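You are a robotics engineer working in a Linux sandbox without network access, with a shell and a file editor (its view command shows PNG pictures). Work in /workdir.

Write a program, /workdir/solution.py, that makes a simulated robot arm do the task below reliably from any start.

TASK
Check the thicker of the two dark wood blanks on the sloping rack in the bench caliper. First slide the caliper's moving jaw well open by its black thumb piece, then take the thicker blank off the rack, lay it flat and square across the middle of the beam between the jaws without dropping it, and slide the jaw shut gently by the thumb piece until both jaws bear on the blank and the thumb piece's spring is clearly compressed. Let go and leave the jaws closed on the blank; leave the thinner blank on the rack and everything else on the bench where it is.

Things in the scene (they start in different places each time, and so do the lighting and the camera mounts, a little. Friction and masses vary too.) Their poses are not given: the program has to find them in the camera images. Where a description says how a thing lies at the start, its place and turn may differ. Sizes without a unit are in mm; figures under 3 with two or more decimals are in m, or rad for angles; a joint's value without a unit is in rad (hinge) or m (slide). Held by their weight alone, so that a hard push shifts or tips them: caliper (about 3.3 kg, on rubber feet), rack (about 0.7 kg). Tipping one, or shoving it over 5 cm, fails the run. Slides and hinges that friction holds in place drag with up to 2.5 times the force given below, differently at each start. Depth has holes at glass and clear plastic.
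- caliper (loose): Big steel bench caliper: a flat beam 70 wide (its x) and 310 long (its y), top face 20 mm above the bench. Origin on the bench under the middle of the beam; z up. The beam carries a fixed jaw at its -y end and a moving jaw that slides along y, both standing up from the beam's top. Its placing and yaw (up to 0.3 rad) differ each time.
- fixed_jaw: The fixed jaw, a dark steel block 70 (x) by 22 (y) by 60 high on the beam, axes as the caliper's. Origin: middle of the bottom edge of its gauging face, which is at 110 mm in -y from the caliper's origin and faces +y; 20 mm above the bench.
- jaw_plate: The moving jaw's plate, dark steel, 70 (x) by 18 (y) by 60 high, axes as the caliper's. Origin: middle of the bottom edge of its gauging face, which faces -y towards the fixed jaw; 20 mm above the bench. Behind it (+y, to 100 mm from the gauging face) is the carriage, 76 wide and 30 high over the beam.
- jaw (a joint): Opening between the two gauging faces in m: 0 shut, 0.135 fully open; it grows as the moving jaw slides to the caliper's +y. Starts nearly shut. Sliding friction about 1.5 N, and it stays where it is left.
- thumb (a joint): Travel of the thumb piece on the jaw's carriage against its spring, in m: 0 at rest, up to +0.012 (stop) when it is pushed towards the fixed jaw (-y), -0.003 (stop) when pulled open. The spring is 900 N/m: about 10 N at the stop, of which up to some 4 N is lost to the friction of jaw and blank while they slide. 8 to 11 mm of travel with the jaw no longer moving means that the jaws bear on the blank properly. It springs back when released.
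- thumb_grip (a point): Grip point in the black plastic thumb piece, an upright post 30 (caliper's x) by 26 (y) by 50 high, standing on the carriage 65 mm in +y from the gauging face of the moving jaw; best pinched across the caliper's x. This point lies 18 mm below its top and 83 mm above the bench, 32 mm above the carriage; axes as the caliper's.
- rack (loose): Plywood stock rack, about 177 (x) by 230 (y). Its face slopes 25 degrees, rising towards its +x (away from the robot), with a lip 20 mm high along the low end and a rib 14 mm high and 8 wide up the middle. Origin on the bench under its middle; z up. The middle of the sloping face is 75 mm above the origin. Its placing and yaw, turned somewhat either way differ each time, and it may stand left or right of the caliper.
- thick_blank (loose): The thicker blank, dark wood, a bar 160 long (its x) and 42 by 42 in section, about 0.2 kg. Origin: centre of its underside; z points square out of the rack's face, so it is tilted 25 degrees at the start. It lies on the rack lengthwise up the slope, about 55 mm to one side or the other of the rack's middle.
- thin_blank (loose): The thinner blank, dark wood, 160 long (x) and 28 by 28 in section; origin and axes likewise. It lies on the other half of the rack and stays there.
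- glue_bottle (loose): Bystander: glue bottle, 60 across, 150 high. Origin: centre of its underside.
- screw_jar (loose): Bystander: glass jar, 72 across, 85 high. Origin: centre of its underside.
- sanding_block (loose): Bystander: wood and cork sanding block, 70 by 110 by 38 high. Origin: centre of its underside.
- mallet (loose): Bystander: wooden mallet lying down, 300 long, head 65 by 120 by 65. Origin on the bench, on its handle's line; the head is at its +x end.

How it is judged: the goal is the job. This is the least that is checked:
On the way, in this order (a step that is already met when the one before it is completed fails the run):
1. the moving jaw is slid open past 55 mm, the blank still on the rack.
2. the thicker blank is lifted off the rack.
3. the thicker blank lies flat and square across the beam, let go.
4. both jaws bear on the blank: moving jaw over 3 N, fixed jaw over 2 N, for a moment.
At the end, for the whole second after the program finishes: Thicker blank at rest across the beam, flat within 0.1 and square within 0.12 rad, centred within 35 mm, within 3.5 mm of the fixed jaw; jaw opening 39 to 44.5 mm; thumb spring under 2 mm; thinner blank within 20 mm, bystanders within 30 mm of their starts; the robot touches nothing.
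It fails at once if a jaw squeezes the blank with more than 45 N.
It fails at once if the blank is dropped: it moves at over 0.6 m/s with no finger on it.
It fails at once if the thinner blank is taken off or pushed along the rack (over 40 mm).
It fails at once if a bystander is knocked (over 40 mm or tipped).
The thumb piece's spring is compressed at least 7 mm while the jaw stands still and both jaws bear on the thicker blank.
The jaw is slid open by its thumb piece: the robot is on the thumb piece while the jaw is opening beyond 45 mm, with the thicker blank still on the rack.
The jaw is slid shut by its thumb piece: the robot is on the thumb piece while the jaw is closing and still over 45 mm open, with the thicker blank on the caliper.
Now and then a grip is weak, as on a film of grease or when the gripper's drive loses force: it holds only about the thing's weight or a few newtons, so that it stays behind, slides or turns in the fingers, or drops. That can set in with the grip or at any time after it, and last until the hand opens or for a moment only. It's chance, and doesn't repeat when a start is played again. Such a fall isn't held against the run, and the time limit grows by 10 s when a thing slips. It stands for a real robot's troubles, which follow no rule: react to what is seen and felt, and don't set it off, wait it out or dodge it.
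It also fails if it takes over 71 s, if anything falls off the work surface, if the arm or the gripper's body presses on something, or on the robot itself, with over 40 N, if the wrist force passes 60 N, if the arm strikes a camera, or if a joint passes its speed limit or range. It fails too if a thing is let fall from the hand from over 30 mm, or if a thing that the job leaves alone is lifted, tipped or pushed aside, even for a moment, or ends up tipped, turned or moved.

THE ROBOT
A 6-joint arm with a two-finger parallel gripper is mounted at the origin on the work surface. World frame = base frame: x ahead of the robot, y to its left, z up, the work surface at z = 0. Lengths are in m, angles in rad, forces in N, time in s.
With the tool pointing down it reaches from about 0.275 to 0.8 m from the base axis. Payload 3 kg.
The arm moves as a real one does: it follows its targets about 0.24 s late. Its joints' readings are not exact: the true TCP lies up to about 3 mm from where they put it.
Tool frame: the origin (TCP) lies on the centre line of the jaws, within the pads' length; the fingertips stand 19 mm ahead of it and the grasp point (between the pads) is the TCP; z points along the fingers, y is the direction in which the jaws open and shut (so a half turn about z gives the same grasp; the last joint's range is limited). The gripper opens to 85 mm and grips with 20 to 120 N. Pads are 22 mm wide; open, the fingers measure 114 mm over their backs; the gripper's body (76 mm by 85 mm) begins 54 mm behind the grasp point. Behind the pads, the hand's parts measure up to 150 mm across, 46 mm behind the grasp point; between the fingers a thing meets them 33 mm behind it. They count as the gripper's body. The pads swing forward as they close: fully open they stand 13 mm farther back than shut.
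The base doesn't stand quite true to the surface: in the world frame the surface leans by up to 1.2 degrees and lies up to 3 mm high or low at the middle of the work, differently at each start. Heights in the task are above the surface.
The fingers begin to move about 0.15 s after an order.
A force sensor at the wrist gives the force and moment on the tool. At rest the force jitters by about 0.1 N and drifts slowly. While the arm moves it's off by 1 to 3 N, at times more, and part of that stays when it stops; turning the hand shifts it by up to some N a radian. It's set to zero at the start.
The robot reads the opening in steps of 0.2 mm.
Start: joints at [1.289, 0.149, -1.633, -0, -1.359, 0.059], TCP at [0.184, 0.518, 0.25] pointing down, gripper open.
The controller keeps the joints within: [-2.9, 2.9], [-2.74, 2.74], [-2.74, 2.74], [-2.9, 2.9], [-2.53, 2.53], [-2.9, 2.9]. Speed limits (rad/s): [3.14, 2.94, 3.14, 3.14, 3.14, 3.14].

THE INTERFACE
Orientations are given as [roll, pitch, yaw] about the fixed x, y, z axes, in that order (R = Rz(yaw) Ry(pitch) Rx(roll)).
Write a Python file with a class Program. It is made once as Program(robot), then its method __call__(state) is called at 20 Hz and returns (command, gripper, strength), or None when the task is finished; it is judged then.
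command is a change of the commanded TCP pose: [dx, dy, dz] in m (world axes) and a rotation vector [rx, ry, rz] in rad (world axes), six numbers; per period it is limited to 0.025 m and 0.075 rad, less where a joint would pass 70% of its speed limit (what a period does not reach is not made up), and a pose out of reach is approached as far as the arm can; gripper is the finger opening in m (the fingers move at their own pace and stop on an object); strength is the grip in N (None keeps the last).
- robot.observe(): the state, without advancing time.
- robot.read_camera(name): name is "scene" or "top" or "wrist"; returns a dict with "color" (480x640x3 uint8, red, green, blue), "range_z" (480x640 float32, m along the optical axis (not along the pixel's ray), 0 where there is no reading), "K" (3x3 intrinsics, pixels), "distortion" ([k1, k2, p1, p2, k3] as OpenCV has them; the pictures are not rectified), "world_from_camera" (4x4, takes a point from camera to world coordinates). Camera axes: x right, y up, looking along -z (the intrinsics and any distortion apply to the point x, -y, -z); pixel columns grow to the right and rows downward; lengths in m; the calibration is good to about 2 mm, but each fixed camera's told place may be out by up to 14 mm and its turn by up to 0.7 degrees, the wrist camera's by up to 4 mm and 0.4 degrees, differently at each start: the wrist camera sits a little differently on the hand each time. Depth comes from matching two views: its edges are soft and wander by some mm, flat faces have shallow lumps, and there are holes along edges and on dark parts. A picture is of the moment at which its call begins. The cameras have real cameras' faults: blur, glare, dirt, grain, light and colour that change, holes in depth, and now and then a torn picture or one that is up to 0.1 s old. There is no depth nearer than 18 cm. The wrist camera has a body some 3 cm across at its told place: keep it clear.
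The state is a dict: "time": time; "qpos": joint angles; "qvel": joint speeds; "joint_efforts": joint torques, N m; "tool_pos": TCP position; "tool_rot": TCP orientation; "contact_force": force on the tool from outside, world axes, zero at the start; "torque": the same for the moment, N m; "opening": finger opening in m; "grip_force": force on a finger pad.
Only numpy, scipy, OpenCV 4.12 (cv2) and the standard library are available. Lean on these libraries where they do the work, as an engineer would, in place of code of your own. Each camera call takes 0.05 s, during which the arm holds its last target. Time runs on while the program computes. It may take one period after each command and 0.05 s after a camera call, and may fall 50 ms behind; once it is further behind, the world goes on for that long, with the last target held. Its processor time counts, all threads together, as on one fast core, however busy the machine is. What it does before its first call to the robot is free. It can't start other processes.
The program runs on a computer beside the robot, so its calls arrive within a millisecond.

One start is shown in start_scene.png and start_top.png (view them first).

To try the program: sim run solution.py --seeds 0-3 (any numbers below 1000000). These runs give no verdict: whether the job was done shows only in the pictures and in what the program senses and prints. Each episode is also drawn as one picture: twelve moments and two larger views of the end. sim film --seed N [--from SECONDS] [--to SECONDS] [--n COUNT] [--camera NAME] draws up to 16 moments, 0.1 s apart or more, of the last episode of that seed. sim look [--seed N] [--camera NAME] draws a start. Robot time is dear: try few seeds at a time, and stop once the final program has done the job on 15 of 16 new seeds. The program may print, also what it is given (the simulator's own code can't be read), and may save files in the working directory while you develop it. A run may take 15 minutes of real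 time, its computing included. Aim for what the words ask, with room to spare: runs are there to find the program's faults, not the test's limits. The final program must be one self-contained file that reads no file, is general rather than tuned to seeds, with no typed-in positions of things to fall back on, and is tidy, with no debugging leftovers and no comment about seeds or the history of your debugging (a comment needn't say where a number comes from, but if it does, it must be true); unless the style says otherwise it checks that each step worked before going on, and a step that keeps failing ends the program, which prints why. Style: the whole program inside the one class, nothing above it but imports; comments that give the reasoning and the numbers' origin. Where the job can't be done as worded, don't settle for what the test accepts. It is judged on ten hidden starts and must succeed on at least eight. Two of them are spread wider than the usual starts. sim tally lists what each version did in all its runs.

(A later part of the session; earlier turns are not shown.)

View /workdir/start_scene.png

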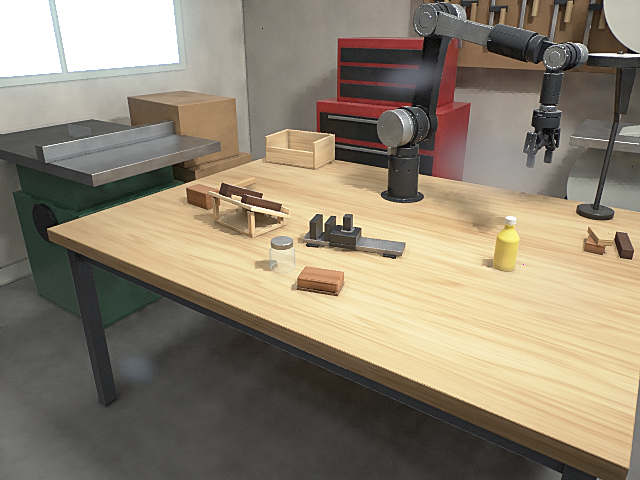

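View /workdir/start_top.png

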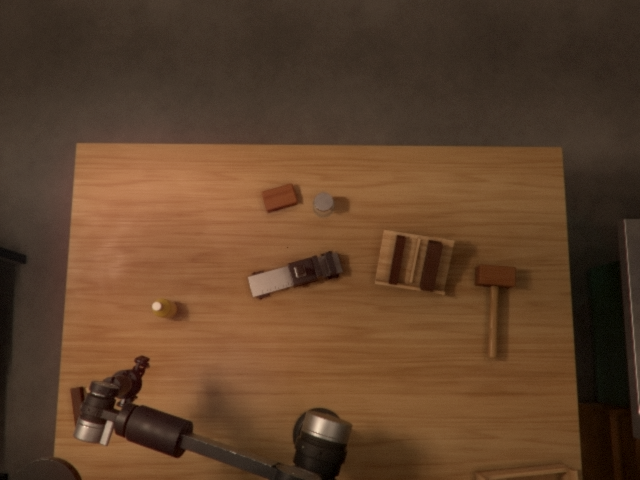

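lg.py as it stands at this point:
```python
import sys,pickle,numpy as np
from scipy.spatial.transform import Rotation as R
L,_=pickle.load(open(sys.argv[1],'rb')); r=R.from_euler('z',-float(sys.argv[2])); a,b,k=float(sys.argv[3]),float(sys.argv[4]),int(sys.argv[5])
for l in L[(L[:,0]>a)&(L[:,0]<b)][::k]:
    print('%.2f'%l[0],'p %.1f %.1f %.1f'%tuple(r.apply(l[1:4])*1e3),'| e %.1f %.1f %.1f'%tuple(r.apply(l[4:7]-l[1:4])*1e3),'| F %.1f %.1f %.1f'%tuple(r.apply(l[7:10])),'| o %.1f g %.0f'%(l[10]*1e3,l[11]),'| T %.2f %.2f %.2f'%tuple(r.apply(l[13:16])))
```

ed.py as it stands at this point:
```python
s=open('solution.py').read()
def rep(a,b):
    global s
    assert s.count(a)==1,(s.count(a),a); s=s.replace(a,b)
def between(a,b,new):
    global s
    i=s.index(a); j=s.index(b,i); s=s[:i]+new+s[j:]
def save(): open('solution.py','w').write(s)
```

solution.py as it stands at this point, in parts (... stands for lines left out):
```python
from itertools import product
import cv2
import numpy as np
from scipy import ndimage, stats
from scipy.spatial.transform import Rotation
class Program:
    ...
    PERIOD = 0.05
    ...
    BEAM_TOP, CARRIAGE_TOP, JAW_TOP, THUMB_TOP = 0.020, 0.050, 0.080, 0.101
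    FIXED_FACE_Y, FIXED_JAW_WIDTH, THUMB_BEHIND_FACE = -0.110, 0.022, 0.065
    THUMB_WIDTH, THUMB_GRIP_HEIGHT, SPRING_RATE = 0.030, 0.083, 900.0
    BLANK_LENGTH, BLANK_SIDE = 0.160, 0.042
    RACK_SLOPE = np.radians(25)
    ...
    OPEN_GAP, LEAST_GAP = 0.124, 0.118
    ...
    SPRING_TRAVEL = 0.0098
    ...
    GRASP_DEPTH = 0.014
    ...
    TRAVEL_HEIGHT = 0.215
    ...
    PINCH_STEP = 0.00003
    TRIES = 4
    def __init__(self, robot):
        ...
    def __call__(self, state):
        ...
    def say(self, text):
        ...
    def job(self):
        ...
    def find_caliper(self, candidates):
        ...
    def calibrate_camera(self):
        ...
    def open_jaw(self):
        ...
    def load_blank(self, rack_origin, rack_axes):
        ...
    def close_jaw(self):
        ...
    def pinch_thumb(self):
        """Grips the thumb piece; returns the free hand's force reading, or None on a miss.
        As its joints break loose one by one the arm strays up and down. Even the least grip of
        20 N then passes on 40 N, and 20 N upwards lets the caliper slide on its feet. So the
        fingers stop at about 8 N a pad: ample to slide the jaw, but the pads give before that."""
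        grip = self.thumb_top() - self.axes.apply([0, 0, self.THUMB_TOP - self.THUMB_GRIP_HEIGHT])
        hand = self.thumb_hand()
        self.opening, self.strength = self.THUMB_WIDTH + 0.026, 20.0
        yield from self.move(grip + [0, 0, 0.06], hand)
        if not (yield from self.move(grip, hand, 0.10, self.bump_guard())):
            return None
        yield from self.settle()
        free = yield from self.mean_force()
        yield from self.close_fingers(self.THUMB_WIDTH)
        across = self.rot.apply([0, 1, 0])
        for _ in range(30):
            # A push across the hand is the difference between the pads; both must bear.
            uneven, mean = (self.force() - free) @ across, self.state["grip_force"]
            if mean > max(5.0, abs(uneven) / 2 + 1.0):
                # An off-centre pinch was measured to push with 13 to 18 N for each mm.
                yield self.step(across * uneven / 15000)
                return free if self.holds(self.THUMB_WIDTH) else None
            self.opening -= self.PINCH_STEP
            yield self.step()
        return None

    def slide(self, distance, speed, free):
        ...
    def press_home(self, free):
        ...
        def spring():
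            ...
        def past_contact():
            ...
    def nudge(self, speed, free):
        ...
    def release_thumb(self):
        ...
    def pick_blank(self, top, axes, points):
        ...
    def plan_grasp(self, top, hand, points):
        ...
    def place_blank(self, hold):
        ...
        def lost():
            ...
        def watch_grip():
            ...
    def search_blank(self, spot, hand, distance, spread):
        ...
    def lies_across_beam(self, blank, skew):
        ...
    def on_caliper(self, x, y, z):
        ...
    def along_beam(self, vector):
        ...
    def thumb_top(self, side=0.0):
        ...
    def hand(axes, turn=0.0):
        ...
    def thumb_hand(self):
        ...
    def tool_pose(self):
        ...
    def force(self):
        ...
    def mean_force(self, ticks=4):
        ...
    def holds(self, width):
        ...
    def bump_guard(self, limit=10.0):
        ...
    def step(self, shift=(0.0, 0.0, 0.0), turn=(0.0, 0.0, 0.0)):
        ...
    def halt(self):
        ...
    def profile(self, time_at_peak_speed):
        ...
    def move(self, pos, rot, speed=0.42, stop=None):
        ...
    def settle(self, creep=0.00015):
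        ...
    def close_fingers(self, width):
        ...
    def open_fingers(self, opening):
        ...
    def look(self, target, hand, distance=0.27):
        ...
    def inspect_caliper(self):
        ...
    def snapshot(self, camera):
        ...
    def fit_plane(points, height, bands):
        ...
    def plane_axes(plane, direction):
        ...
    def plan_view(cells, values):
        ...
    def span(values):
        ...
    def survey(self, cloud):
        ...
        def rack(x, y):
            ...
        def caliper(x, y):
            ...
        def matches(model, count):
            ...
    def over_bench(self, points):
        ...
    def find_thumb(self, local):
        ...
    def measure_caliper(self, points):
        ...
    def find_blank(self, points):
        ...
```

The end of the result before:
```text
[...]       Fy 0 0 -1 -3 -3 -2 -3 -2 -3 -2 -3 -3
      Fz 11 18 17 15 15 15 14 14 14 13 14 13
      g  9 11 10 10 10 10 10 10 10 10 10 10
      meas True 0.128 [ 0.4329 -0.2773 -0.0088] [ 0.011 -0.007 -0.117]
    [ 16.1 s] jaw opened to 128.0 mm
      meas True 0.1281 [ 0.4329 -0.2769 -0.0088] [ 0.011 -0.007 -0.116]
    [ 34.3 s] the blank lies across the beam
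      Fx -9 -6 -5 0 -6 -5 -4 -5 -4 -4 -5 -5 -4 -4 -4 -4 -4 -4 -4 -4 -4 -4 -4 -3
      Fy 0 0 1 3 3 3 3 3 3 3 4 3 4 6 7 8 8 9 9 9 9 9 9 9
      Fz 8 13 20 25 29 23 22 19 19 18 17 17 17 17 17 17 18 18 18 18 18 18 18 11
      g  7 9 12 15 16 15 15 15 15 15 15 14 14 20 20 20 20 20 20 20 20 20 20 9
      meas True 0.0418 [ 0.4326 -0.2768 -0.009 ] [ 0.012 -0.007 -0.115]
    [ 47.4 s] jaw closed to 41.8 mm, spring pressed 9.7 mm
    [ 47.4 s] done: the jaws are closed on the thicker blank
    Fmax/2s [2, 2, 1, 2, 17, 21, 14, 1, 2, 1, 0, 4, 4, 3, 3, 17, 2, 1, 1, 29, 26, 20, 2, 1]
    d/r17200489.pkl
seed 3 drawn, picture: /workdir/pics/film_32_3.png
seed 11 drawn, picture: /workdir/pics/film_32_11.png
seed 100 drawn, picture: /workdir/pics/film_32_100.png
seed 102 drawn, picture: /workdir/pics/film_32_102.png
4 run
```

```bash
cd /workdir; python3 lg.py d/r17205999.pkl 0 22.2 25.5 4; python3 - <<'E'
from ed import *
rep("fingers stop at about 8 N a pad: ample to slide the jaw, but the pads give before that.","fingers stop at about 10 N a pad: ample to slide the jaw, yet the pads give way sooner.")
save()
E
sed -n 1,400p solution.py
```

```text
22.24 p 514.6 261.2 94.1 | e -0.1 -0.2 -0.6 | F -1.2 -0.5 0.7 | o 47.1 g 0 | T -0.12 0.25 -0.07
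22.44 p 514.7 261.1 94.1 | e -0.1 -0.1 -0.6 | F -0.8 -0.6 0.9 | o 43.8 g 0 | T -0.14 0.22 -0.06
22.64 p 514.7 261.1 94.1 | e -0.1 -0.1 -0.6 | F -2.8 -0.8 3.4 | o 42.1 g 4 | T -0.12 0.35 -0.07
22.84 p 514.9 261.4 94.4 | e -0.4 -0.4 1.3 | F -4.6 -0.4 3.6 | o 41.3 g 62 | T -0.04 0.66 0.02
23.04 p 514.9 261.3 94.3 | e -0.4 -0.4 12.0 | F -0.8 0.4 -1.5 | o 41.7 g 29 | T 0.02 0.39 0.00
23.24 p 514.8 260.3 99.3 | e -0.3 0.6 9.2 | F -0.8 -0.0 -2.3 | o 41.7 g 28 | T -0.01 0.41 0.00
23.44 p 515.4 260.8 107.5 | e -0.8 0.1 1.0 | F -0.6 0.6 -1.5 | o 41.7 g 28 | T 0.00 0.40 0.00
23.64 p 515.0 260.6 108.6 | e -0.5 0.4 -0.1 | F -0.9 0.4 -1.8 | o 41.7 g 28 | T 0.01 0.40 -0.00
23.84 p 514.9 260.6 108.9 | e -0.4 0.4 -1.4 | F -0.9 0.4 -1.8 | o 41.7 g 28 | T 0.01 0.39 -0.00
24.04 p 515.0 260.6 108.9 | e -0.4 0.4 -4.1 | F -0.8 0.4 -1.9 | o 41.7 g 28 | T 0.00 0.39 -0.00
24.24 p 515.0 260.6 108.9 | e -0.4 0.4 -7.9 | F -0.8 0.3 -1.9 | o 41.7 g 28 | T -0.01 0.40 0.01
24.44 p 516.4 262.4 107.5 | e -1.9 -1.4 -10.3 | F -1.0 0.7 -1.2 | o 41.7 g 28 | T -0.00 0.39 -0.00
24.64 p 516.3 262.2 101.9 | e -1.8 -1.3 -7.3 | F -1.5 0.5 -2.1 | o 41.7 g 28 | T -0.01 0.39 0.01
24.84 p 515.0 261.3 96.8 | e -0.5 -0.3 -3.3 | F -1.1 0.1 -1.6 | o 41.7 g 28 | T 0.01 0.40 0.00
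25.04 p 514.8 261.2 94.7 | e -0.2 -0.2 -1.2 | F -0.4 0.2 -1.8 | o 41.7 g 28 | T 0.01 0.39 -0.00
25.24 p 515.0 261.3 94.6 | e -3.5 -0.3 5.3 | F -0.7 0.1 -0.1 | o 54.0 g 0 | T 0.01 0.28 0.00
25.44 p 513.7 260.7 94.5 | e -13.1 0.7 28.4 | F -1.0 0.3 -1.1 | o 54.0 g 0 | T 0.02 0.29 0.01
from itertools import product

import cv2
import numpy as np
from scipy import ndimage, stats
from scipy.spatial.transform import Rotation


class Program:
    """Gauges the thicker blank in the bench caliper.

    The top camera tells roughly where caliper and rack stand, the wrist camera measures them
    and checks each step, and the wrist force ends every move that makes contact. The job is one
    generator that yields a command per period. Units are m, rad, N and s.
    """

    PERIOD = 0.05

    # Sizes from the task's description; the four heights are above the bench.
    BEAM_TOP, CARRIAGE_TOP, JAW_TOP, THUMB_TOP = 0.020, 0.050, 0.080, 0.101
    FIXED_FACE_Y, FIXED_JAW_WIDTH, THUMB_BEHIND_FACE = -0.110, 0.022, 0.065
    THUMB_WIDTH, THUMB_GRIP_HEIGHT, SPRING_RATE = 0.030, 0.083, 900.0
    BLANK_LENGTH, BLANK_SIDE = 0.160, 0.042
    RACK_SLOPE = np.radians(25)

    # Letting go of the blank, the fingers' links were found to need some 115 mm between the
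    # jaws' tops, so the jaw is opened until a few mm of error would reach its 135 mm stop.
    OPEN_GAP, LEAST_GAP = 0.124, 0.118
    # Within the 8 to 11 mm that the task calls proper: 8.8 N, over twice what friction takes.
    SPRING_TRAVEL = 0.0098
    # With the TCP this far under the blank's top, the pads (to 19 mm ahead) cover its centre of
    # mass and the links stay as high over the jaws as they can.
    GRASP_DEPTH = 0.014
    # The blank hangs 28 mm under the TCP and has to clear the loaded rack, some 160 mm high.
    TRAVEL_HEIGHT = 0.215
    # The pad force was measured to rise some 20 N for each mm of closing: this is 0.6 N a period.
    PINCH_STEP = 0.00003
    TRIES = 4

    def __init__(self, robot):
        self.robot = robot
        self.state = robot.observe()
        self.pos, self.rot = self.tool_pose()  # the commanded pose, kept by adding up commands
        self.opening, self.strength = 0.085, 40.0
        self.camera_error = np.zeros(3)  # what the wrist camera's points are off by, tool axes
        self.camera_mount = None  # the wrist camera's told place, tool axes
        self.origin = self.axes = self.gap = None  # the caliper as last seen
        self.steps = self.job()

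    def __call__(self, state):
        self.state = state
        try:
            return next(self.steps), self.opening, self.strength
        except StopIteration:
            self.say("done: the jaws are closed on the thicker blank")
        except RuntimeError as reason:
            self.say(f"giving up: {reason}")
        return None

    def say(self, text):
        print(f"[{self.state['time']:5.1f} s] {text}")

    # ------------------------------------------------------------------ the job

    def job(self):
        camera = self.robot.read_camera("wrist")["world_from_camera"]
        self.camera_mount = self.rot.inv().apply(camera[:3, 3] - self.pos)
        rack, calipers = self.survey(self.snapshot("top"))
        yield from self.find_caliper(calipers)
        yield from self.calibrate_camera()
        yield from self.open_jaw()
        yield from self.load_blank(*rack)
        yield from self.close_jaw()

    def find_caliper(self, candidates):
        for self.origin, self.axes in candidates:
            self.gap = 0.01  # it starts nearly shut
            for side in (0.0, 0.03):
                points = yield from self.look(self.thumb_top(side), self.hand(self.axes))
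                if self.measure_caliper(points):
                    self.say(f"caliper at {self.origin.round(3)}, {self.gap * 1e3:.1f} mm open")
                    return
        raise RuntimeError("the caliper was not found")

    def calibrate_camera(self):
        """The mount's error turns with the hand and the thumb piece doesn't, so seeing the piece
        again after the quarter turn that pinching it needs anyway gives that error's x and y."""
        first, first_rot = self.thumb_top(), self.rot
        points = yield from self.look(first, self.thumb_hand())
        second = self.find_thumb(self.over_bench(points)[0])
        if second is None:
            return  # the fingers' clearance and their centring by force cover the error
        turn = (self.rot.as_matrix() - first_rot.as_matrix())[:2, :2]
        error = np.linalg.solve(turn, (self.on_caliper(*second, self.THUMB_TOP) - first)[:2])
        # 4 mm of place, 2 mm from 0.4 degrees and 2 mm of calibration: more is a bad reading.
        if np.linalg.norm(error) < 0.010:
            self.camera_error = np.append(error, 0.0)
            self.origin = self.origin - first_rot.apply(self.camera_error)

    def open_jaw(self):
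        for _ in range(self.TRIES):
            free = yield from self.pinch_thumb()
            if free is not None:
                # Pulled, the thumb piece gives up to 3 mm before the jaw follows.
                yield from self.slide(self.OPEN_GAP - self.gap + 0.003, 0.07, free)
                yield from self.settle()
            yield from self.release_thumb()
            yield from self.inspect_caliper()
            self.say(f"jaw opened to {self.gap * 1e3:.1f} mm")
            if self.gap > self.LEAST_GAP:
                return
        raise RuntimeError("the jaw would not slide open")

    def load_blank(self, rack_origin, rack_axes):
        # The thick blank's top is about 75 + 42 mm above the rack's origin.
        spot = rack_origin + [0.0, 0.0, 0.115]
        face = rack_axes * Rotation.from_euler("y", -self.RACK_SLOPE)
        blank = yield from self.search_blank(spot, self.hand(face), 0.31, 0.04)
        for _ in range(self.TRIES):
            if self.gap < self.LEAST_GAP - 0.004:  # a falling blank may have knocked the jaw
                yield from self.open_jaw()
            hold = yield from self.pick_blank(*blank)
            if hold is None:
                blank = yield from self.search_blank(blank[0], self.rot, 0.31, 0.08)
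                continue
            placed = yield from self.place_blank(hold)
            spot = np.append(self.tool_pose()[0][:2], self.BLANK_SIDE)
            blank = self.find_blank((yield from self.inspect_caliper())) if placed else None
            if blank is None:
                self.say("the blank is lost: looking for it under the hand")
                blank = yield from self.search_blank(spot, self.hand(self.axes), 0.40, 0.15)
                if np.linalg.norm(blank[0] - self.origin) < 0.16:
                    self.measure_caliper(blank[2])  # it may have been struck; if hidden, no change
            # Jaws 70 mm wide square up a 42 mm bar that lies a little askew as they close.
            if self.lies_across_beam(blank, 0.2):
                self.say("the blank lies across the beam")
                return
            self.say(f"the blank is at {blank[0].round(3)}, not in place: taking it again")
        raise RuntimeError("the blank could not be laid across the beam")

    def close_jaw(self):
        for _ in range(self.TRIES):
            free = yield from self.pinch_thumb()
            loaded = None if free is None else (yield from self.press_home(free))
            # The reading just after letting go is a zero that the slide has not shifted.
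            free = yield from self.release_thumb()
            travel = 0.0 if loaded is None else self.along_beam(loaded - free) / self.SPRING_RATE
            blank = self.find_blank((yield from self.inspect_caliper()))
            self.say(f"jaw closed to {self.gap * 1e3:.1f} mm, spring pressed {travel * 1e3:.1f} mm")
            # The camera's gap is good to some 2 mm; the spring is the finer test of contact.
            if travel > 0.0078 and abs(self.gap - self.BLANK_SIDE) < 0.004:
                if blank is not None and not self.lies_across_beam(blank, 0.08):
                    raise RuntimeError("the blank left its place as the jaw closed")
                return
        raise RuntimeError("the jaws could not be made to bear on the blank")

    # ------------------------------------------------------------------ the thumb piece

    def pinch_thumb(self):
        """Grips the thumb piece; returns the free hand's force reading, or None on a miss.
        As its joints break loose one by one the arm strays up and down. Even the least grip of
        20 N then passes on 40 N, and 20 N upwards lets the caliper slide on its feet. So the
        fingers stop at about 10 N a pad: ample to slide the jaw, yet the pads give way sooner."""
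        grip = self.thumb_top() - self.axes.apply([0, 0, self.THUMB_TOP - self.THUMB_GRIP_HEIGHT])
        hand = self.thumb_hand()
        self.opening, self.strength = self.THUMB_WIDTH + 0.026, 20.0
        yield from self.move(grip + [0, 0, 0.06], hand)
        if not (yield from self.move(grip, hand, 0.10, self.bump_guard())):
            return None
        yield from self.settle()
        free = yield from self.mean_force()
        yield from self.close_fingers(self.THUMB_WIDTH)
        across = self.rot.apply([0, 1, 0])
        for _ in range(30):
            # A push across the hand is the difference between the pads; both must bear.
            uneven, mean = (self.force() - free) @ across, self.state["grip_force"]
            if mean > max(5.0, abs(uneven) / 2 + 1.0):
                # An off-centre pinch was measured to push with 13 to 18 N for each mm.
                yield self.step(across * uneven / 15000)
                return free if self.holds(self.THUMB_WIDTH) else None
            self.opening -= self.PINCH_STEP
            yield self.step()
        return None

    def slide(self, distance, speed, free):
        """Takes the thumb piece `distance` along the beam, unless it is lost or blocked.
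        In contact the arm trails its target by several mm, so the measured travel is steered on:
        a gain of 2.2/s is calm with 0.24 s of lag. 9 N is twice the worst friction of jaw and
        blank, 18 N is over half the caliper's weight, and 48 N is short of the wrist's 60."""
        sign, start = np.sign(distance), self.tool_pose()[0]
        empty = 0  # periods for which the pads have felt nothing
        for tick in range(120):
            empty = empty + 1 if self.state["grip_force"] < 0.3 else 0
            left = abs(distance) - sign * self.along_beam(self.tool_pose()[0] - start)
            load = self.force() - free
            blocked = -sign * self.along_beam(load) > 9.0 or not -18.0 < load[2] < 48.0
            if blocked or empty > 2:
                yield self.halt()
                return
            if left < 0.003:  # what the lagging arm still makes up
                return
            yield self.nudge(sign * min(speed, 0.008 * (tick + 1), 0.006 + 2.2 * left), free)

    def press_home(self, free):
        """Shuts the jaw and loads the spring; returns the force reading then, or None."""
        def spring():
            return self.along_beam(self.force() - free) / self.SPRING_RATE

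        def past_contact():
            return self.along_beam(start - self.tool_pose()[0]) - (self.gap - self.BLANK_SIDE)

        start = self.tool_pose()[0]
        yield from self.slide(min(self.BLANK_SIDE - self.gap, 0.0) - 0.004, 0.05, free)
        self.opening = 0.0  # the full 20 N for the push, which is too slow to make the arm stray
        # Force and travel vouch for each other: a shifted zero must not end the push early, and
        # 20 mm without the force (the spring has 12) means that the fingers are slipping.
        for _ in range(120):
            short = self.SPRING_TRAVEL - spring()
            if not self.holds(self.THUMB_WIDTH) or past_contact() > 0.020:
                return None
            if (short < 0.0004 and past_contact() > 0.008) or short < -0.0025:
                break
            yield self.nudge(-np.clip(1.5 * short, 0.002, 0.008), free)
        yield from self.settle()
        loaded = yield from self.mean_force(10)
        # Slackening the pinch lets the piece creep back between the pads, not snap and jolt the jaw.
        for self.opening in self.THUMB_WIDTH + np.linspace(-0.0005, 0.0004, 14):
            yield self.step()
        return loaded

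    def nudge(self, speed, free):
        """One period's move along the beam, giving way to the forces across it.
        Hand and caliper are stiffly joined and the arm lags, so the gain is a low 0.14 mm/s per N.
        Bearing down only seats the caliper, so up to 15 N of that is left alone, while a pull
        upwards takes the weight off its feet and lets it slide: that is answered at once."""
        if self.state["grip_force"] < 6.0:
            self.opening = max(self.opening - self.PINCH_STEP, 0.0)
        side, _, up = self.axes.inv().apply(self.force() - free)
        ease = np.array([0.0, 0.0, 3 * min(up, 0.0)])
        # While friction holds the joints still, giving way would only pile up in the target.
        if np.linalg.norm(self.state["qvel"]) > 0.04:
            ease += [side - np.clip(side, -3.0, 3.0), 0.0, max(up - 15.0, 0.0)]
        return self.step(self.axes.apply(0.00014 * ease + [0, speed, 0]) * self.PERIOD)

    def release_thumb(self):
        """Lets go and rises clear; returns the force reading of the hand just freed."""
        yield from self.open_fingers(self.THUMB_WIDTH + 0.026)
        free = yield from self.mean_force()
        yield from self.move(self.pos + [0, 0, 0.06], self.rot, 0.2)
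        return free

    # ------------------------------------------------------------------ the blank

    def pick_blank(self, top, axes, points):
        """Lifts the blank; returns the TCP's place from its top (tool axes), or None on a miss."""
        hand = self.hand(axes)
        hold, self.opening = self.plan_grasp(top, hand, points)
        grasp = top + hand.apply(hold)
        above = grasp - hand.apply([0, 0, 0.065])
        self.strength = 20.0
        yield from self.move(above, hand, 0.3)
        if (yield from self.move(grasp, hand, 0.10, self.bump_guard())):
            yield from self.settle()
            free = yield from self.mean_force()
            yield from self.close_fingers(self.BLANK_SIDE)
            self.opening = 0.0
            for _ in range(5):  # long enough for empty fingers to close on past the blank's width
                yield self.step()
            if self.holds(self.BLANK_SIDE):
                self.strength = 60.0  # thirty times its weight
                # Straight up leads away from the rack's face and from its lip alike. A pause at
                # 15 mm shows a weak grip while the blank can still be put back unharmed.
                rest = self.pos
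                yield from self.move(rest + [0, 0, 0.015], hand, 0.06)
                yield from self.settle()
                if self.holds(self.BLANK_SIDE):
                    # At least a third of its 2 N hangs on the wrist, with most of the grip ordered.
                    if (free - self.force())[2] > 0.7 and self.state["grip_force"] > 40.0:
                        return hold
                    yield from self.move(rest, hand, 0.02, self.bump_guard(5.0))
        self.say("no firm hold on the blank")
        yield from self.open_fingers(self.BLANK_SIDE + 0.012)
        yield from self.move(above, hand, 0.15)
        return None

    def plan_grasp(self, top, hand, points):
        """The grasp nearest the blank's middle, where its weight can't turn it, that leaves room
        for the hand. On the rack the first choice is free; a fallen blank may lie by anything."""
        local = hand.inv().apply(points[::3] - top)
        local = local[np.linalg.norm(local, axis=1) < 0.22]
        options = []
        for along, depth, opening in product((0.0, -0.02, 0.02, -0.04, 0.04, -0.055, 0.055),
                                             (self.GRASP_DEPTH, 0.005), (0.068, 0.054)):
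            hold = np.array([along, 0.0, depth])
            x, y, z = (local - hold).T
            x, y = abs(x), abs(y)
            # The hand's shape, with a few mm to spare.
            fingers = (x < 0.016) & (y > 0.027) & (y < opening / 2 + 0.018) & (z < 0.009)
            links = (x < 0.022) & (y < opening / 2 + 0.032) & (z < -0.028)
            body = (x < 0.045) & (y < 0.075) & (z < -0.046)
            camera = np.linalg.norm(local - hold - self.camera_mount, axis=1) < 0.035
            # Up to 20 points count as none: strays always hang along the blank's depth edges.
            hits = max(np.count_nonzero(fingers | links | body | camera), 20)
            options.append((hits, hold, opening))
        return min(options, key=lambda option: option[0])[1:]

    def place_blank(self, hold):
        """Lays the held blank midway between the jaws; returns False if it slips away first."""
        def lost():
            return not self.holds(self.BLANK_SIDE)

        def watch_grip():
            if self.state["grip_force"] < 40.0:  # in mid-air, all that can be done is to squeeze
                self.strength = 100.0
            return lost()

        hand = self.hand(self.axes)
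        top = self.on_caliper(0, self.FIXED_FACE_Y + self.gap / 2, self.BEAM_TOP + self.BLANK_SIDE)
        goal = top + hand.apply(hold)
        route = [(np.append(self.pos[:2], self.TRAVEL_HEIGHT), self.rot, 0.2),
                 (np.append(goal[:2], self.TRAVEL_HEIGHT), hand, 0.35),
                 (goal + [0, 0, 0.08], hand, 0.2)]  # the blank 20 mm over the jaws
        for pos, rot, speed in route:
            if not (yield from self.move(pos, rot, speed, watch_grip)):
                return False
        yield from self.settle(0.001)
        free, bumped = self.force(), self.bump_guard(6.0)
        if (yield from self.move(goal + [0, 0, 0.025], hand, 0.07, lambda: watch_grip() or bumped())):
            yield from self.settle()
            reading = yield from self.mean_force()
            if abs(reading - free)[2] < 3.0:  # still hanging free, so this is the fresher zero
                free = reading
        while not lost():
            height, push = self.tool_pose()[0][2] - goal[2], (self.force() - free)[2]
            # 3.5 N is more than its weight. A blank that touches early has slid or turned in the
            # fingers: with the grip eased, a firmer push seats it flat before it is let go.
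            if push > (3.5 if height < 0.007 else 14.0):
                break
            if push > 3.5:
                self.strength = 20.0
            if self.pos[2] < goal[2] - 0.025:
                raise RuntimeError("the beam was not felt under the blank")
            yield self.step([0, 0, -(0.022 if height > 0.012 and push < 3.5 else 0.009) * self.PERIOD])
        yield self.halt()
        yield from self.open_fingers(self.BLANK_SIDE + 0.010)
        yield from self.move(self.pos + [0, 0, 0.09], hand, 0.13)
        return True

    def search_blank(self, spot, hand, distance, spread):
        for shift in ([0, 0], [-1, 0], [0.7, 0], [0, 1], [0, -1]):
            target = spot + spread * np.append(shift, 0.0)
            blank = self.find_blank((yield from self.look(target, hand, distance)))
            if blank is not None:
                return blank
        raise RuntimeError("the thicker blank was not found")

    def lies_across_beam(self, blank, skew):
        """Between the jaws, flat and centred inside the task's 0.1 rad and 35 mm."""
        top, axes, _ = blank
        x, y, z = self.axes.inv().apply(top - self.origin)
        length, _, normal = (self.axes.inv() * axes).as_matrix().T
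        return (abs(x) < 0.026 and 0 < y - self.FIXED_FACE_Y < self.gap
                and abs(z - self.BEAM_TOP - self.BLANK_SIDE) < 0.008
                and abs(length[1]) < skew and normal[2] > np.cos(0.07))

    # ------------------------------------------------------------------ frames

    def on_caliper(self, x, y, z):
        return self.origin + self.axes.apply([x, y, z])

    def along_beam(self, vector):
        return vector @ self.axes.apply([0, 1, 0])

    def thumb_top(self, side=0.0):
        y = self.FIXED_FACE_Y + self.gap + self.THUMB_BEHIND_FACE
        return self.on_caliper(0, y + side, self.THUMB_TOP)

    @staticmethod
    def hand(axes, turn=0.0):
        """The tool pointing down a thing's z; with no turn it pinches across the thing's y."""
        return axes * Rotation.from_euler("xyz", [np.pi, 0, turn])

    def thumb_hand(self):
        """Of the two quarter turns, the one that leaves the last joint nearer mid-range."""
        bearing = np.arctan2(self.origin[1], self.origin[0]) - self.axes.as_euler("xyz")[2]
        return self.hand(self.axes, np.copysign(np.pi / 2, bearing))

    # ------------------------------------------------------------------ motion and touch

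    def tool_pose(self):
        return np.array(self.state["tool_pos"]), Rotation.from_euler("xyz", self.state["tool_rot"])

    def force(self):
        return np.array(self.state["contact_force"])

    def mean_force(self, ticks=4):
        readings = []
        for _ in range(ticks):
            yield self.step()
            readings.append(self.force())
```

```bash
cd /workdir; sed -i 's/the wrist force ends every move that makes contact. The job is one/the wrist force guards the moves that make contact. The job is one/' solution.py; sim run solution.py --seeds 200-203 | grep -v drawn; sim run solution.py --seeds 204-207 | grep -v drawn
```

```text
seed 200: ran (49.56 s, 0.36 s of it while the program computed)
  peaks (forces smoothed over 0.04 s; joint_speed as a share of its limit): {'wrist_N': 37.49, 'joint_speed': 0.43}
  printed:
    [  4.1 s] caliper at [ 0.672 -0.167  0.005], 6.3 mm open
    [ 16.4 s] jaw opened to 128.6 mm
    [ 34.7 s] the blank lies across the beam
    [ 48.1 s] jaw closed to 41.2 mm, spring pressed 9.4 mm
    [ 48.1 s] done: the jaws are closed on the thicker blank
seed 201: ran (47.62 s, 0.32 s of it while the program computed)
  peaks (forces smoothed over 0.04 s; joint_speed as a share of its limit): {'wrist_N': 28.08, 'joint_speed': 0.44}
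  printed:
    [  3.9 s] caliper at [ 0.569 -0.169 -0.006], 10.4 mm open
    [ 16.3 s] jaw opened to 127.6 mm
    [ 33.0 s] the blank lies across the beam
    [ 46.2 s] jaw closed to 42.1 mm, spring pressed 9.2 mm
    [ 46.2 s] done: the jaws are closed on the thicker blank
seed 202: ran (49.52 s, 0.37 s of it while the program computed)
  peaks (forces smoothed over 0.04 s; joint_speed as a share of its limit): {'wrist_N': 31.63, 'joint_speed': 0.45}
  printed:
    [  4.3 s] caliper at [ 0.435 -0.316 -0.002], 15.8 mm open
    [ 16.7 s] jaw opened to 127.9 mm
    [ 34.7 s] the blank lies across the beam
    [ 48.0 s] jaw closed to 40.7 mm, spring pressed 9.7 mm
    [ 48.0 s] done: the jaws are closed on the thicker blank
seed 203: ran (48.17 s, 0.37 s of it while the program computed)
  peaks (forces smoothed over 0.04 s; joint_speed as a share of its limit): {'wrist_N': 25.26, 'joint_speed': 0.44}
  printed:
    [  3.9 s] caliper at [ 0.651 -0.179  0.002], 28.0 mm open
    [ 16.0 s] jaw opened to 127.6 mm
    [ 33.4 s] the blank lies across the beam
    [ 46.7 s] jaw closed to 41.5 mm, spring pressed 9.6 mm
    [ 46.7 s] done: the jaws are closed on the thicker blank
4 run
seed 204: ran (47.69 s, 0.19 s of it while the program computed)
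  peaks (forces smoothed over 0.04 s; joint_speed as a share of its limit): {'wrist_N': 33.02, 'joint_speed': 0.46}
  printed:
    [  4.0 s] caliper at [ 0.502 -0.22  -0.   ], 8.8 mm open
    [ 16.5 s] jaw opened to 128.1 mm
    [ 33.2 s] the blank lies across the beam
    [ 46.2 s] jaw closed to 41.8 mm, spring pressed 10.3 mm
    [ 46.2 s] done: the jaws are closed on the thicker blank
seed 205: ran (47.65 s, 0.25 s of it while the program computed)
  peaks (forces smoothed over 0.04 s; joint_speed as a share of its limit): {'wrist_N': 26.59, 'joint_speed': 0.45}
  printed:
    [  3.9 s] caliper at [ 0.519 -0.215  0.001], 28.1 mm open
    [ 16.1 s] jaw opened to 129.1 mm
    [ 33.0 s] the blank lies across the beam
    [ 46.2 s] jaw closed to 41.7 mm, spring pressed 9.5 mm
    [ 46.2 s] done: the jaws are closed on the thicker blank
seed 206: ran (48.34 s, 0.24 s of it while the program computed)
  peaks (forces smoothed over 0.04 s; joint_speed as a share of its limit): {'wrist_N': 26.52, 'joint_speed': 0.44}
  printed:
    [  4.1 s] caliper at [ 0.661 -0.2   -0.002], 20.0 mm open
    [ 16.3 s] jaw opened to 127.7 mm
    [ 33.8 s] the blank lies across the beam
    [ 46.9 s] jaw closed to 41.5 mm, spring pressed 9.9 mm
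    [ 46.9 s] done: the jaws are closed on the thicker blank
seed 207: ran (47.51 s, 0.26 s of it while the program computed)
  peaks (forces smoothed over 0.04 s; joint_speed as a share of its limit): {'wrist_N': 27.42, 'joint_speed': 0.52}
  printed:
    [  3.8 s] caliper at [ 0.509 -0.175  0.005], 12.5 mm open
    [ 16.2 s] jaw opened to 127.3 mm
    [ 32.5 s] the blank lies across the beam
    [ 46.1 s] jaw closed to 41.4 mm, spring pressed 9.8 mm
    [ 46.1 s] done: the jaws are closed on the thicker blank
4 run
```

```bash
cd /workdir; sim run solution.py --seeds 208-211 | grep -v drawn; sim run solution.py --seeds 212-215 | grep -v drawn; python3 -c "
import cv2,glob,numpy as np
t=[]
for s in range(200,216):
    im=cv2.imread(glob.glob('pics/film_*_%d.png'%s)[0])
    a=np.vstack([im[60:172,20:290],im[510:622,920:1190]])
    t.append(np.hstack([a,cv2.resize(im[675:],(598,224),interpolation=cv2.INTER_AREA)]))
cv2.imwrite('a.png',np.vstack([np.hstack(t[i:i+2]) for i in range(0,16,2)]))
"; sim tally | tail -8
```

View /workdir/a.png

```text
seed 208: ran (47.53 s, 0.28 s of it while the program computed)
  peaks (forces smoothed over 0.04 s; joint_speed as a share of its limit): {'wrist_N': 30.76, 'joint_speed': 0.44}
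  printed:
    [  4.1 s] caliper at [ 0.548 -0.261  0.001], 22.7 mm open
    [ 16.3 s] jaw opened to 127.7 mm
    [ 33.0 s] the blank lies across the beam
    [ 46.1 s] jaw closed to 41.4 mm, spring pressed 9.7 mm
    [ 46.1 s] done: the jaws are closed on the thicker blank
seed 209: ran (46.85 s, 0.25 s of it while the program computed)
  peaks (forces smoothed over 0.04 s; joint_speed as a share of its limit): {'wrist_N': 28.31, 'joint_speed': 0.47}
  printed:
    [  3.0 s] caliper at [0.649 0.273 0.002], 15.1 mm open
    [ 15.1 s] jaw opened to 129.1 mm
    [ 32.1 s] the blank lies across the beam
    [ 45.4 s] jaw closed to 41.9 mm, spring pressed 9.8 mm
    [ 45.4 s] done: the jaws are closed on the thicker blank
seed 210: ran (46.43 s, 0.28 s of it while the program computed)
  peaks (forces smoothed over 0.04 s; joint_speed as a share of its limit): {'wrist_N': 24.98, 'joint_speed': 0.42}
  printed:
    [  2.7 s] caliper at [ 0.436  0.317 -0.004], 6.8 mm open
    [ 14.7 s] jaw opened to 126.3 mm
    [ 32.0 s] the blank lies across the beam
    [ 45.0 s] jaw closed to 42.3 mm, spring pressed 10.1 mm
    [ 45.0 s] done: the jaws are closed on the thicker blank
seed 211: ran (57.33 s, 0.23 s of it while the program computed)
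  peaks (forces smoothed over 0.04 s; joint_speed as a share of its limit): {'wrist_N': 31.62, 'joint_speed': 0.44}
  printed:
    [  4.1 s] caliper at [ 0.588 -0.226 -0.002], 6.9 mm open
    [ 16.8 s] jaw opened to 127.0 mm
    [ 25.4 s] no firm hold on the blank
    [ 42.5 s] the blank lies across the beam
    [ 55.9 s] jaw closed to 41.2 mm, spring pressed 9.7 mm
    [ 55.9 s] done: the jaws are closed on the thicker blank
4 run
seed 212: ran (46.18 s, 0.33 s of it while the program computed)
  peaks (forces smoothed over 0.04 s; joint_speed as a share of its limit): {'wrist_N': 22.72, 'joint_speed': 0.42}
  printed:
    [  2.6 s] caliper at [0.506 0.248 0.002], 24.4 mm open
    [ 14.4 s] jaw opened to 128.7 mm
    [ 31.5 s] the blank lies across the beam
    [ 44.7 s] jaw closed to 41.6 mm, spring pressed 9.9 mm
    [ 44.7 s] done: the jaws are closed on the thicker blank
seed 213: ran (45.14 s, 0.44 s of it while the program computed)
  peaks (forces smoothed over 0.04 s; joint_speed as a share of its limit): {'wrist_N': 20.44, 'joint_speed': 0.41}
  printed:
    [  3.1 s] caliper at [0.643 0.138 0.002], 29.9 mm open
    [ 14.9 s] jaw opened to 128.4 mm
    [ 30.7 s] the blank lies across the beam
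    [ 43.6 s] jaw closed to 41.9 mm, spring pressed 9.9 mm
    [ 43.6 s] done: the jaws are closed on the thicker blank
seed 214: ran (57.4 s, 0.4 s of it while the program computed)
  peaks (forces smoothed over 0.04 s; joint_speed as a share of its limit): {'wrist_N': 44.39, 'joint_speed': 0.52}
  printed:
    [  4.0 s] caliper at [ 0.438 -0.222 -0.004], 22.1 mm open
    [ 16.4 s] jaw opened to 127.2 mm
    [ 24.9 s] no firm hold on the blank
    [ 42.2 s] the blank lies across the beam
    [ 55.9 s] jaw closed to 41.6 mm, spring pressed 9.8 mm
    [ 55.9 s] done: the jaws are closed on the thicker blank
seed 215: ran (48.48 s, 0.38 s of it while the program computed)
  peaks (forces smoothed over 0.04 s; joint_speed as a share of its limit): {'wrist_N': 26.19, 'joint_speed': 0.44}
  printed:
    [  3.9 s] caliper at [ 0.647 -0.119  0.   ], 23.5 mm open
    [ 16.2 s] jaw opened to 127.2 mm
    [ 33.4 s] the blank lies across the beam
    [ 47.0 s] jaw closed to 40.8 mm, spring pressed 10.0 mm
    [ 47.0 s] done: the jaws are closed on the thicker blank
4 run
version 6, dev.py: 1 runs, on seeds 11; peak wrist force 28 N, highest fall 122 mm, largest shift of a thing to be left alone 0 mm
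version 7, dev.py: 1 runs, on seeds 12; peak wrist force 21 N, highest fall 134 mm, largest shift of a thing to be left alone 0 mm
version 8, solution.py: 4 runs, on seeds 100-103; peak wrist force 27 N, highest fall 0 mm, largest shift of a thing to be left alone 0 mm
version 9, dev.py: 1 runs, on seeds 100; peak wrist force 25 N, highest fall 0 mm, largest shift of a thing to be left alone 0 mm
version 10, dev.py: 1 runs, on seeds 100; peak wrist force 18 N, highest fall 0 mm, largest shift of a thing to be left alone 0 mm
version 11, dev.py: 4 runs, on seeds 3,11,100,102; peak wrist force 44 N, highest fall 0 mm, largest shift of a thing to be left alone 0 mm
version 12, dev.py: 4 runs, on seeds 3,11,100,102; peak wrist force 30 N, highest fall 0 mm, largest shift of a thing to be left alone 0 mm
version 13, solution.py as it stands: 16 runs, on seeds 200-215; peak wrist force 44 N, highest fall 0 mm, largest shift of a thing to be left alone 0 mm
```

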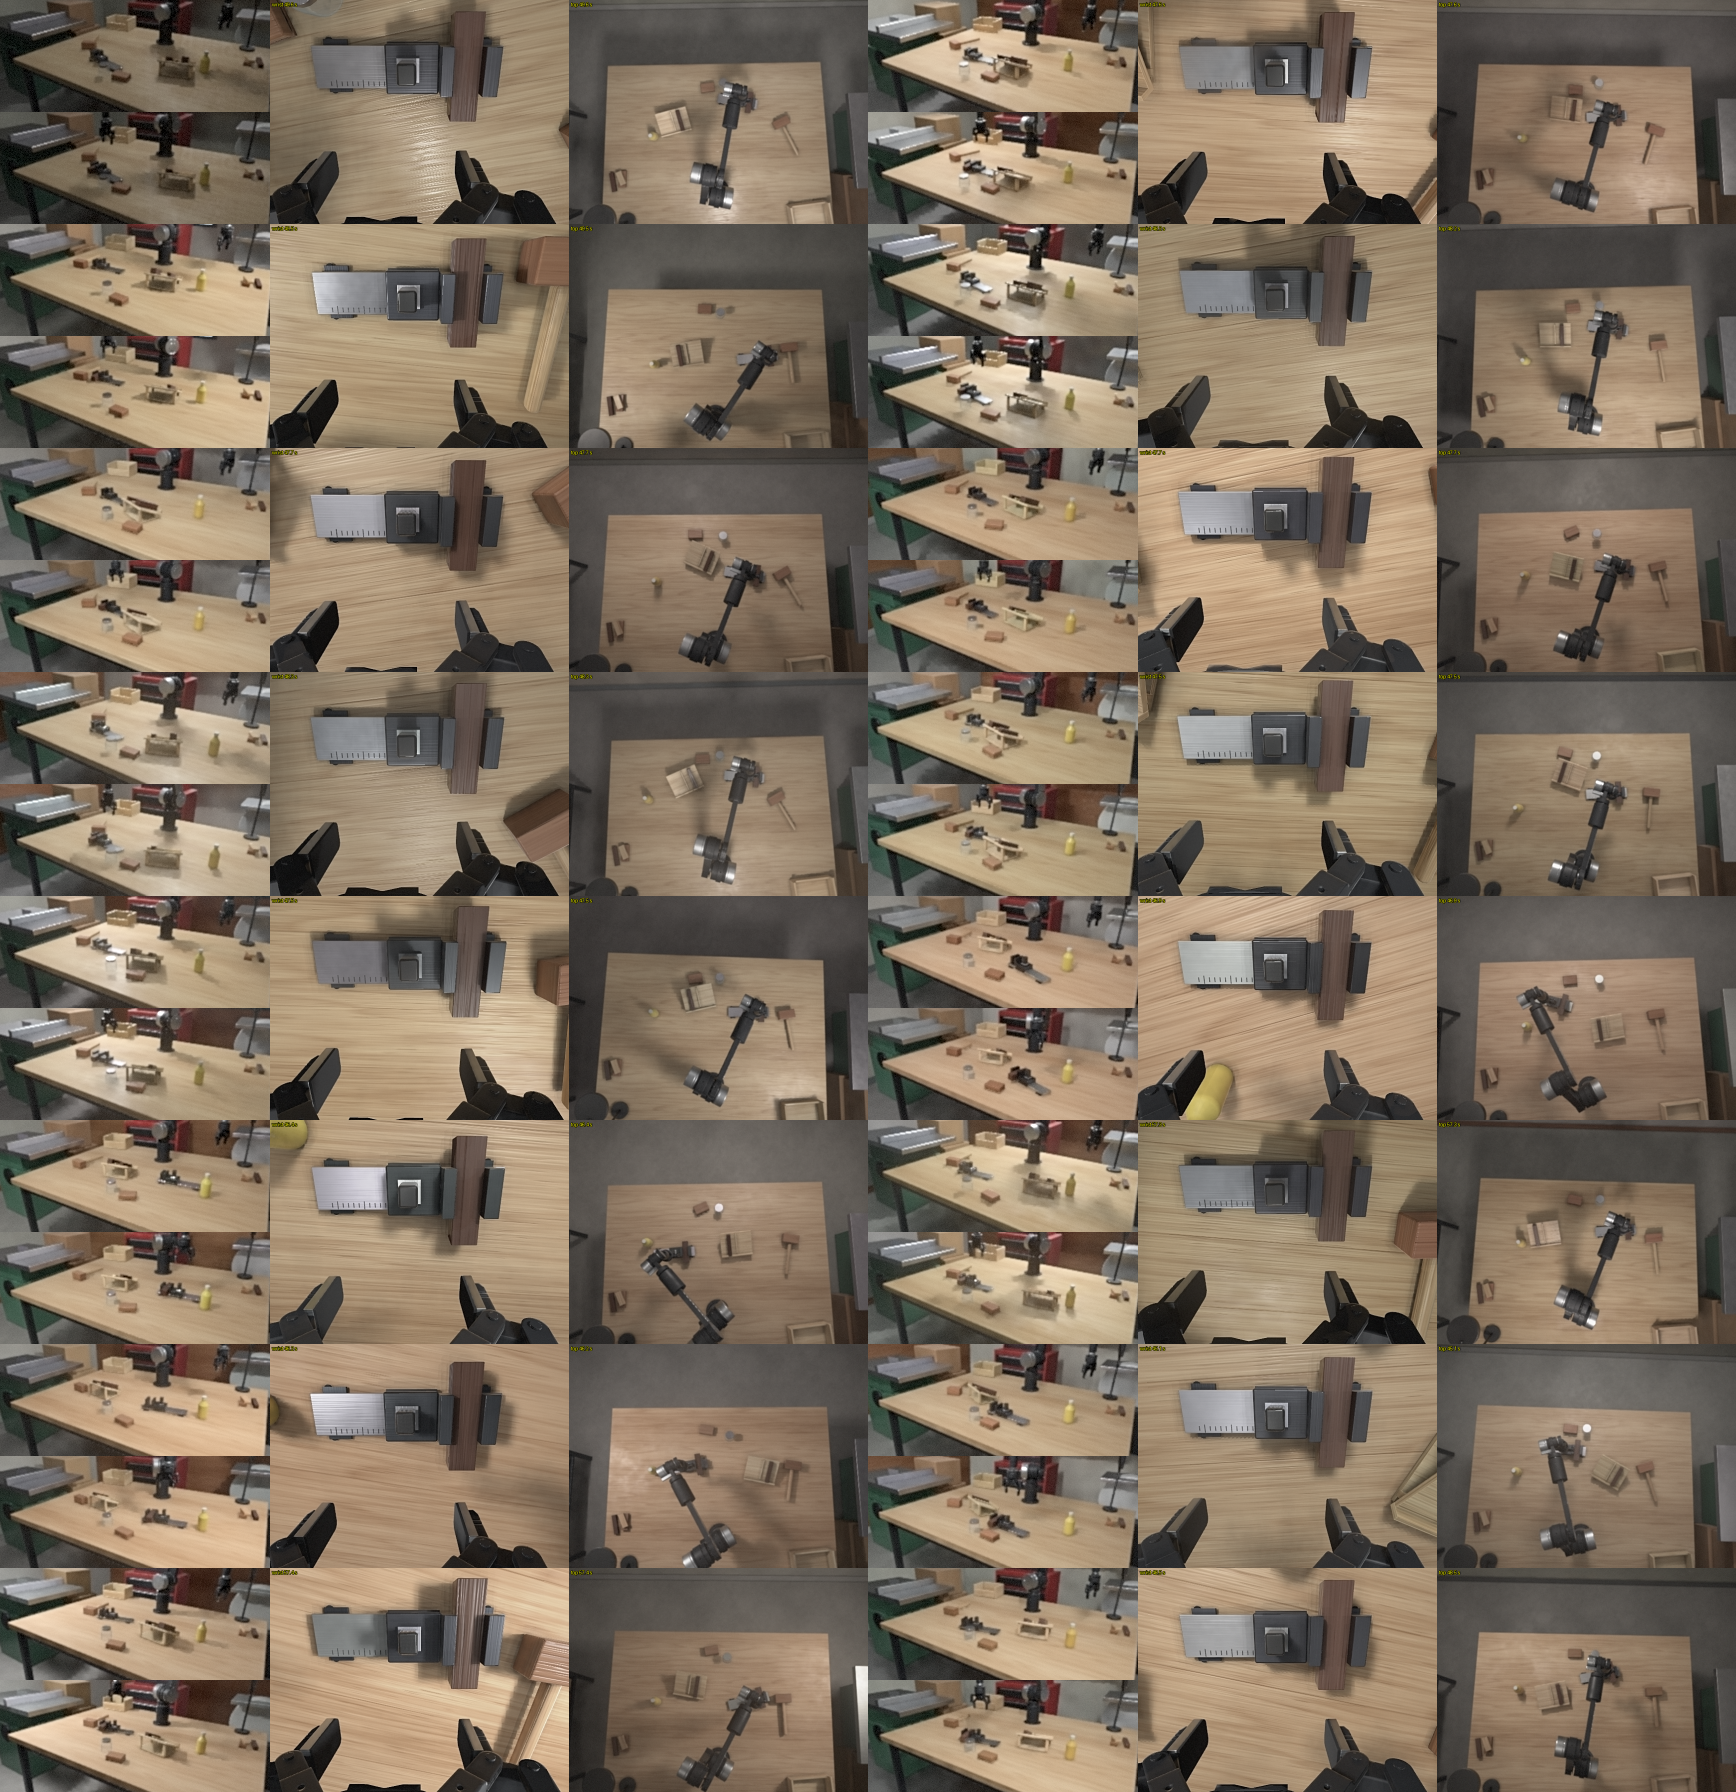

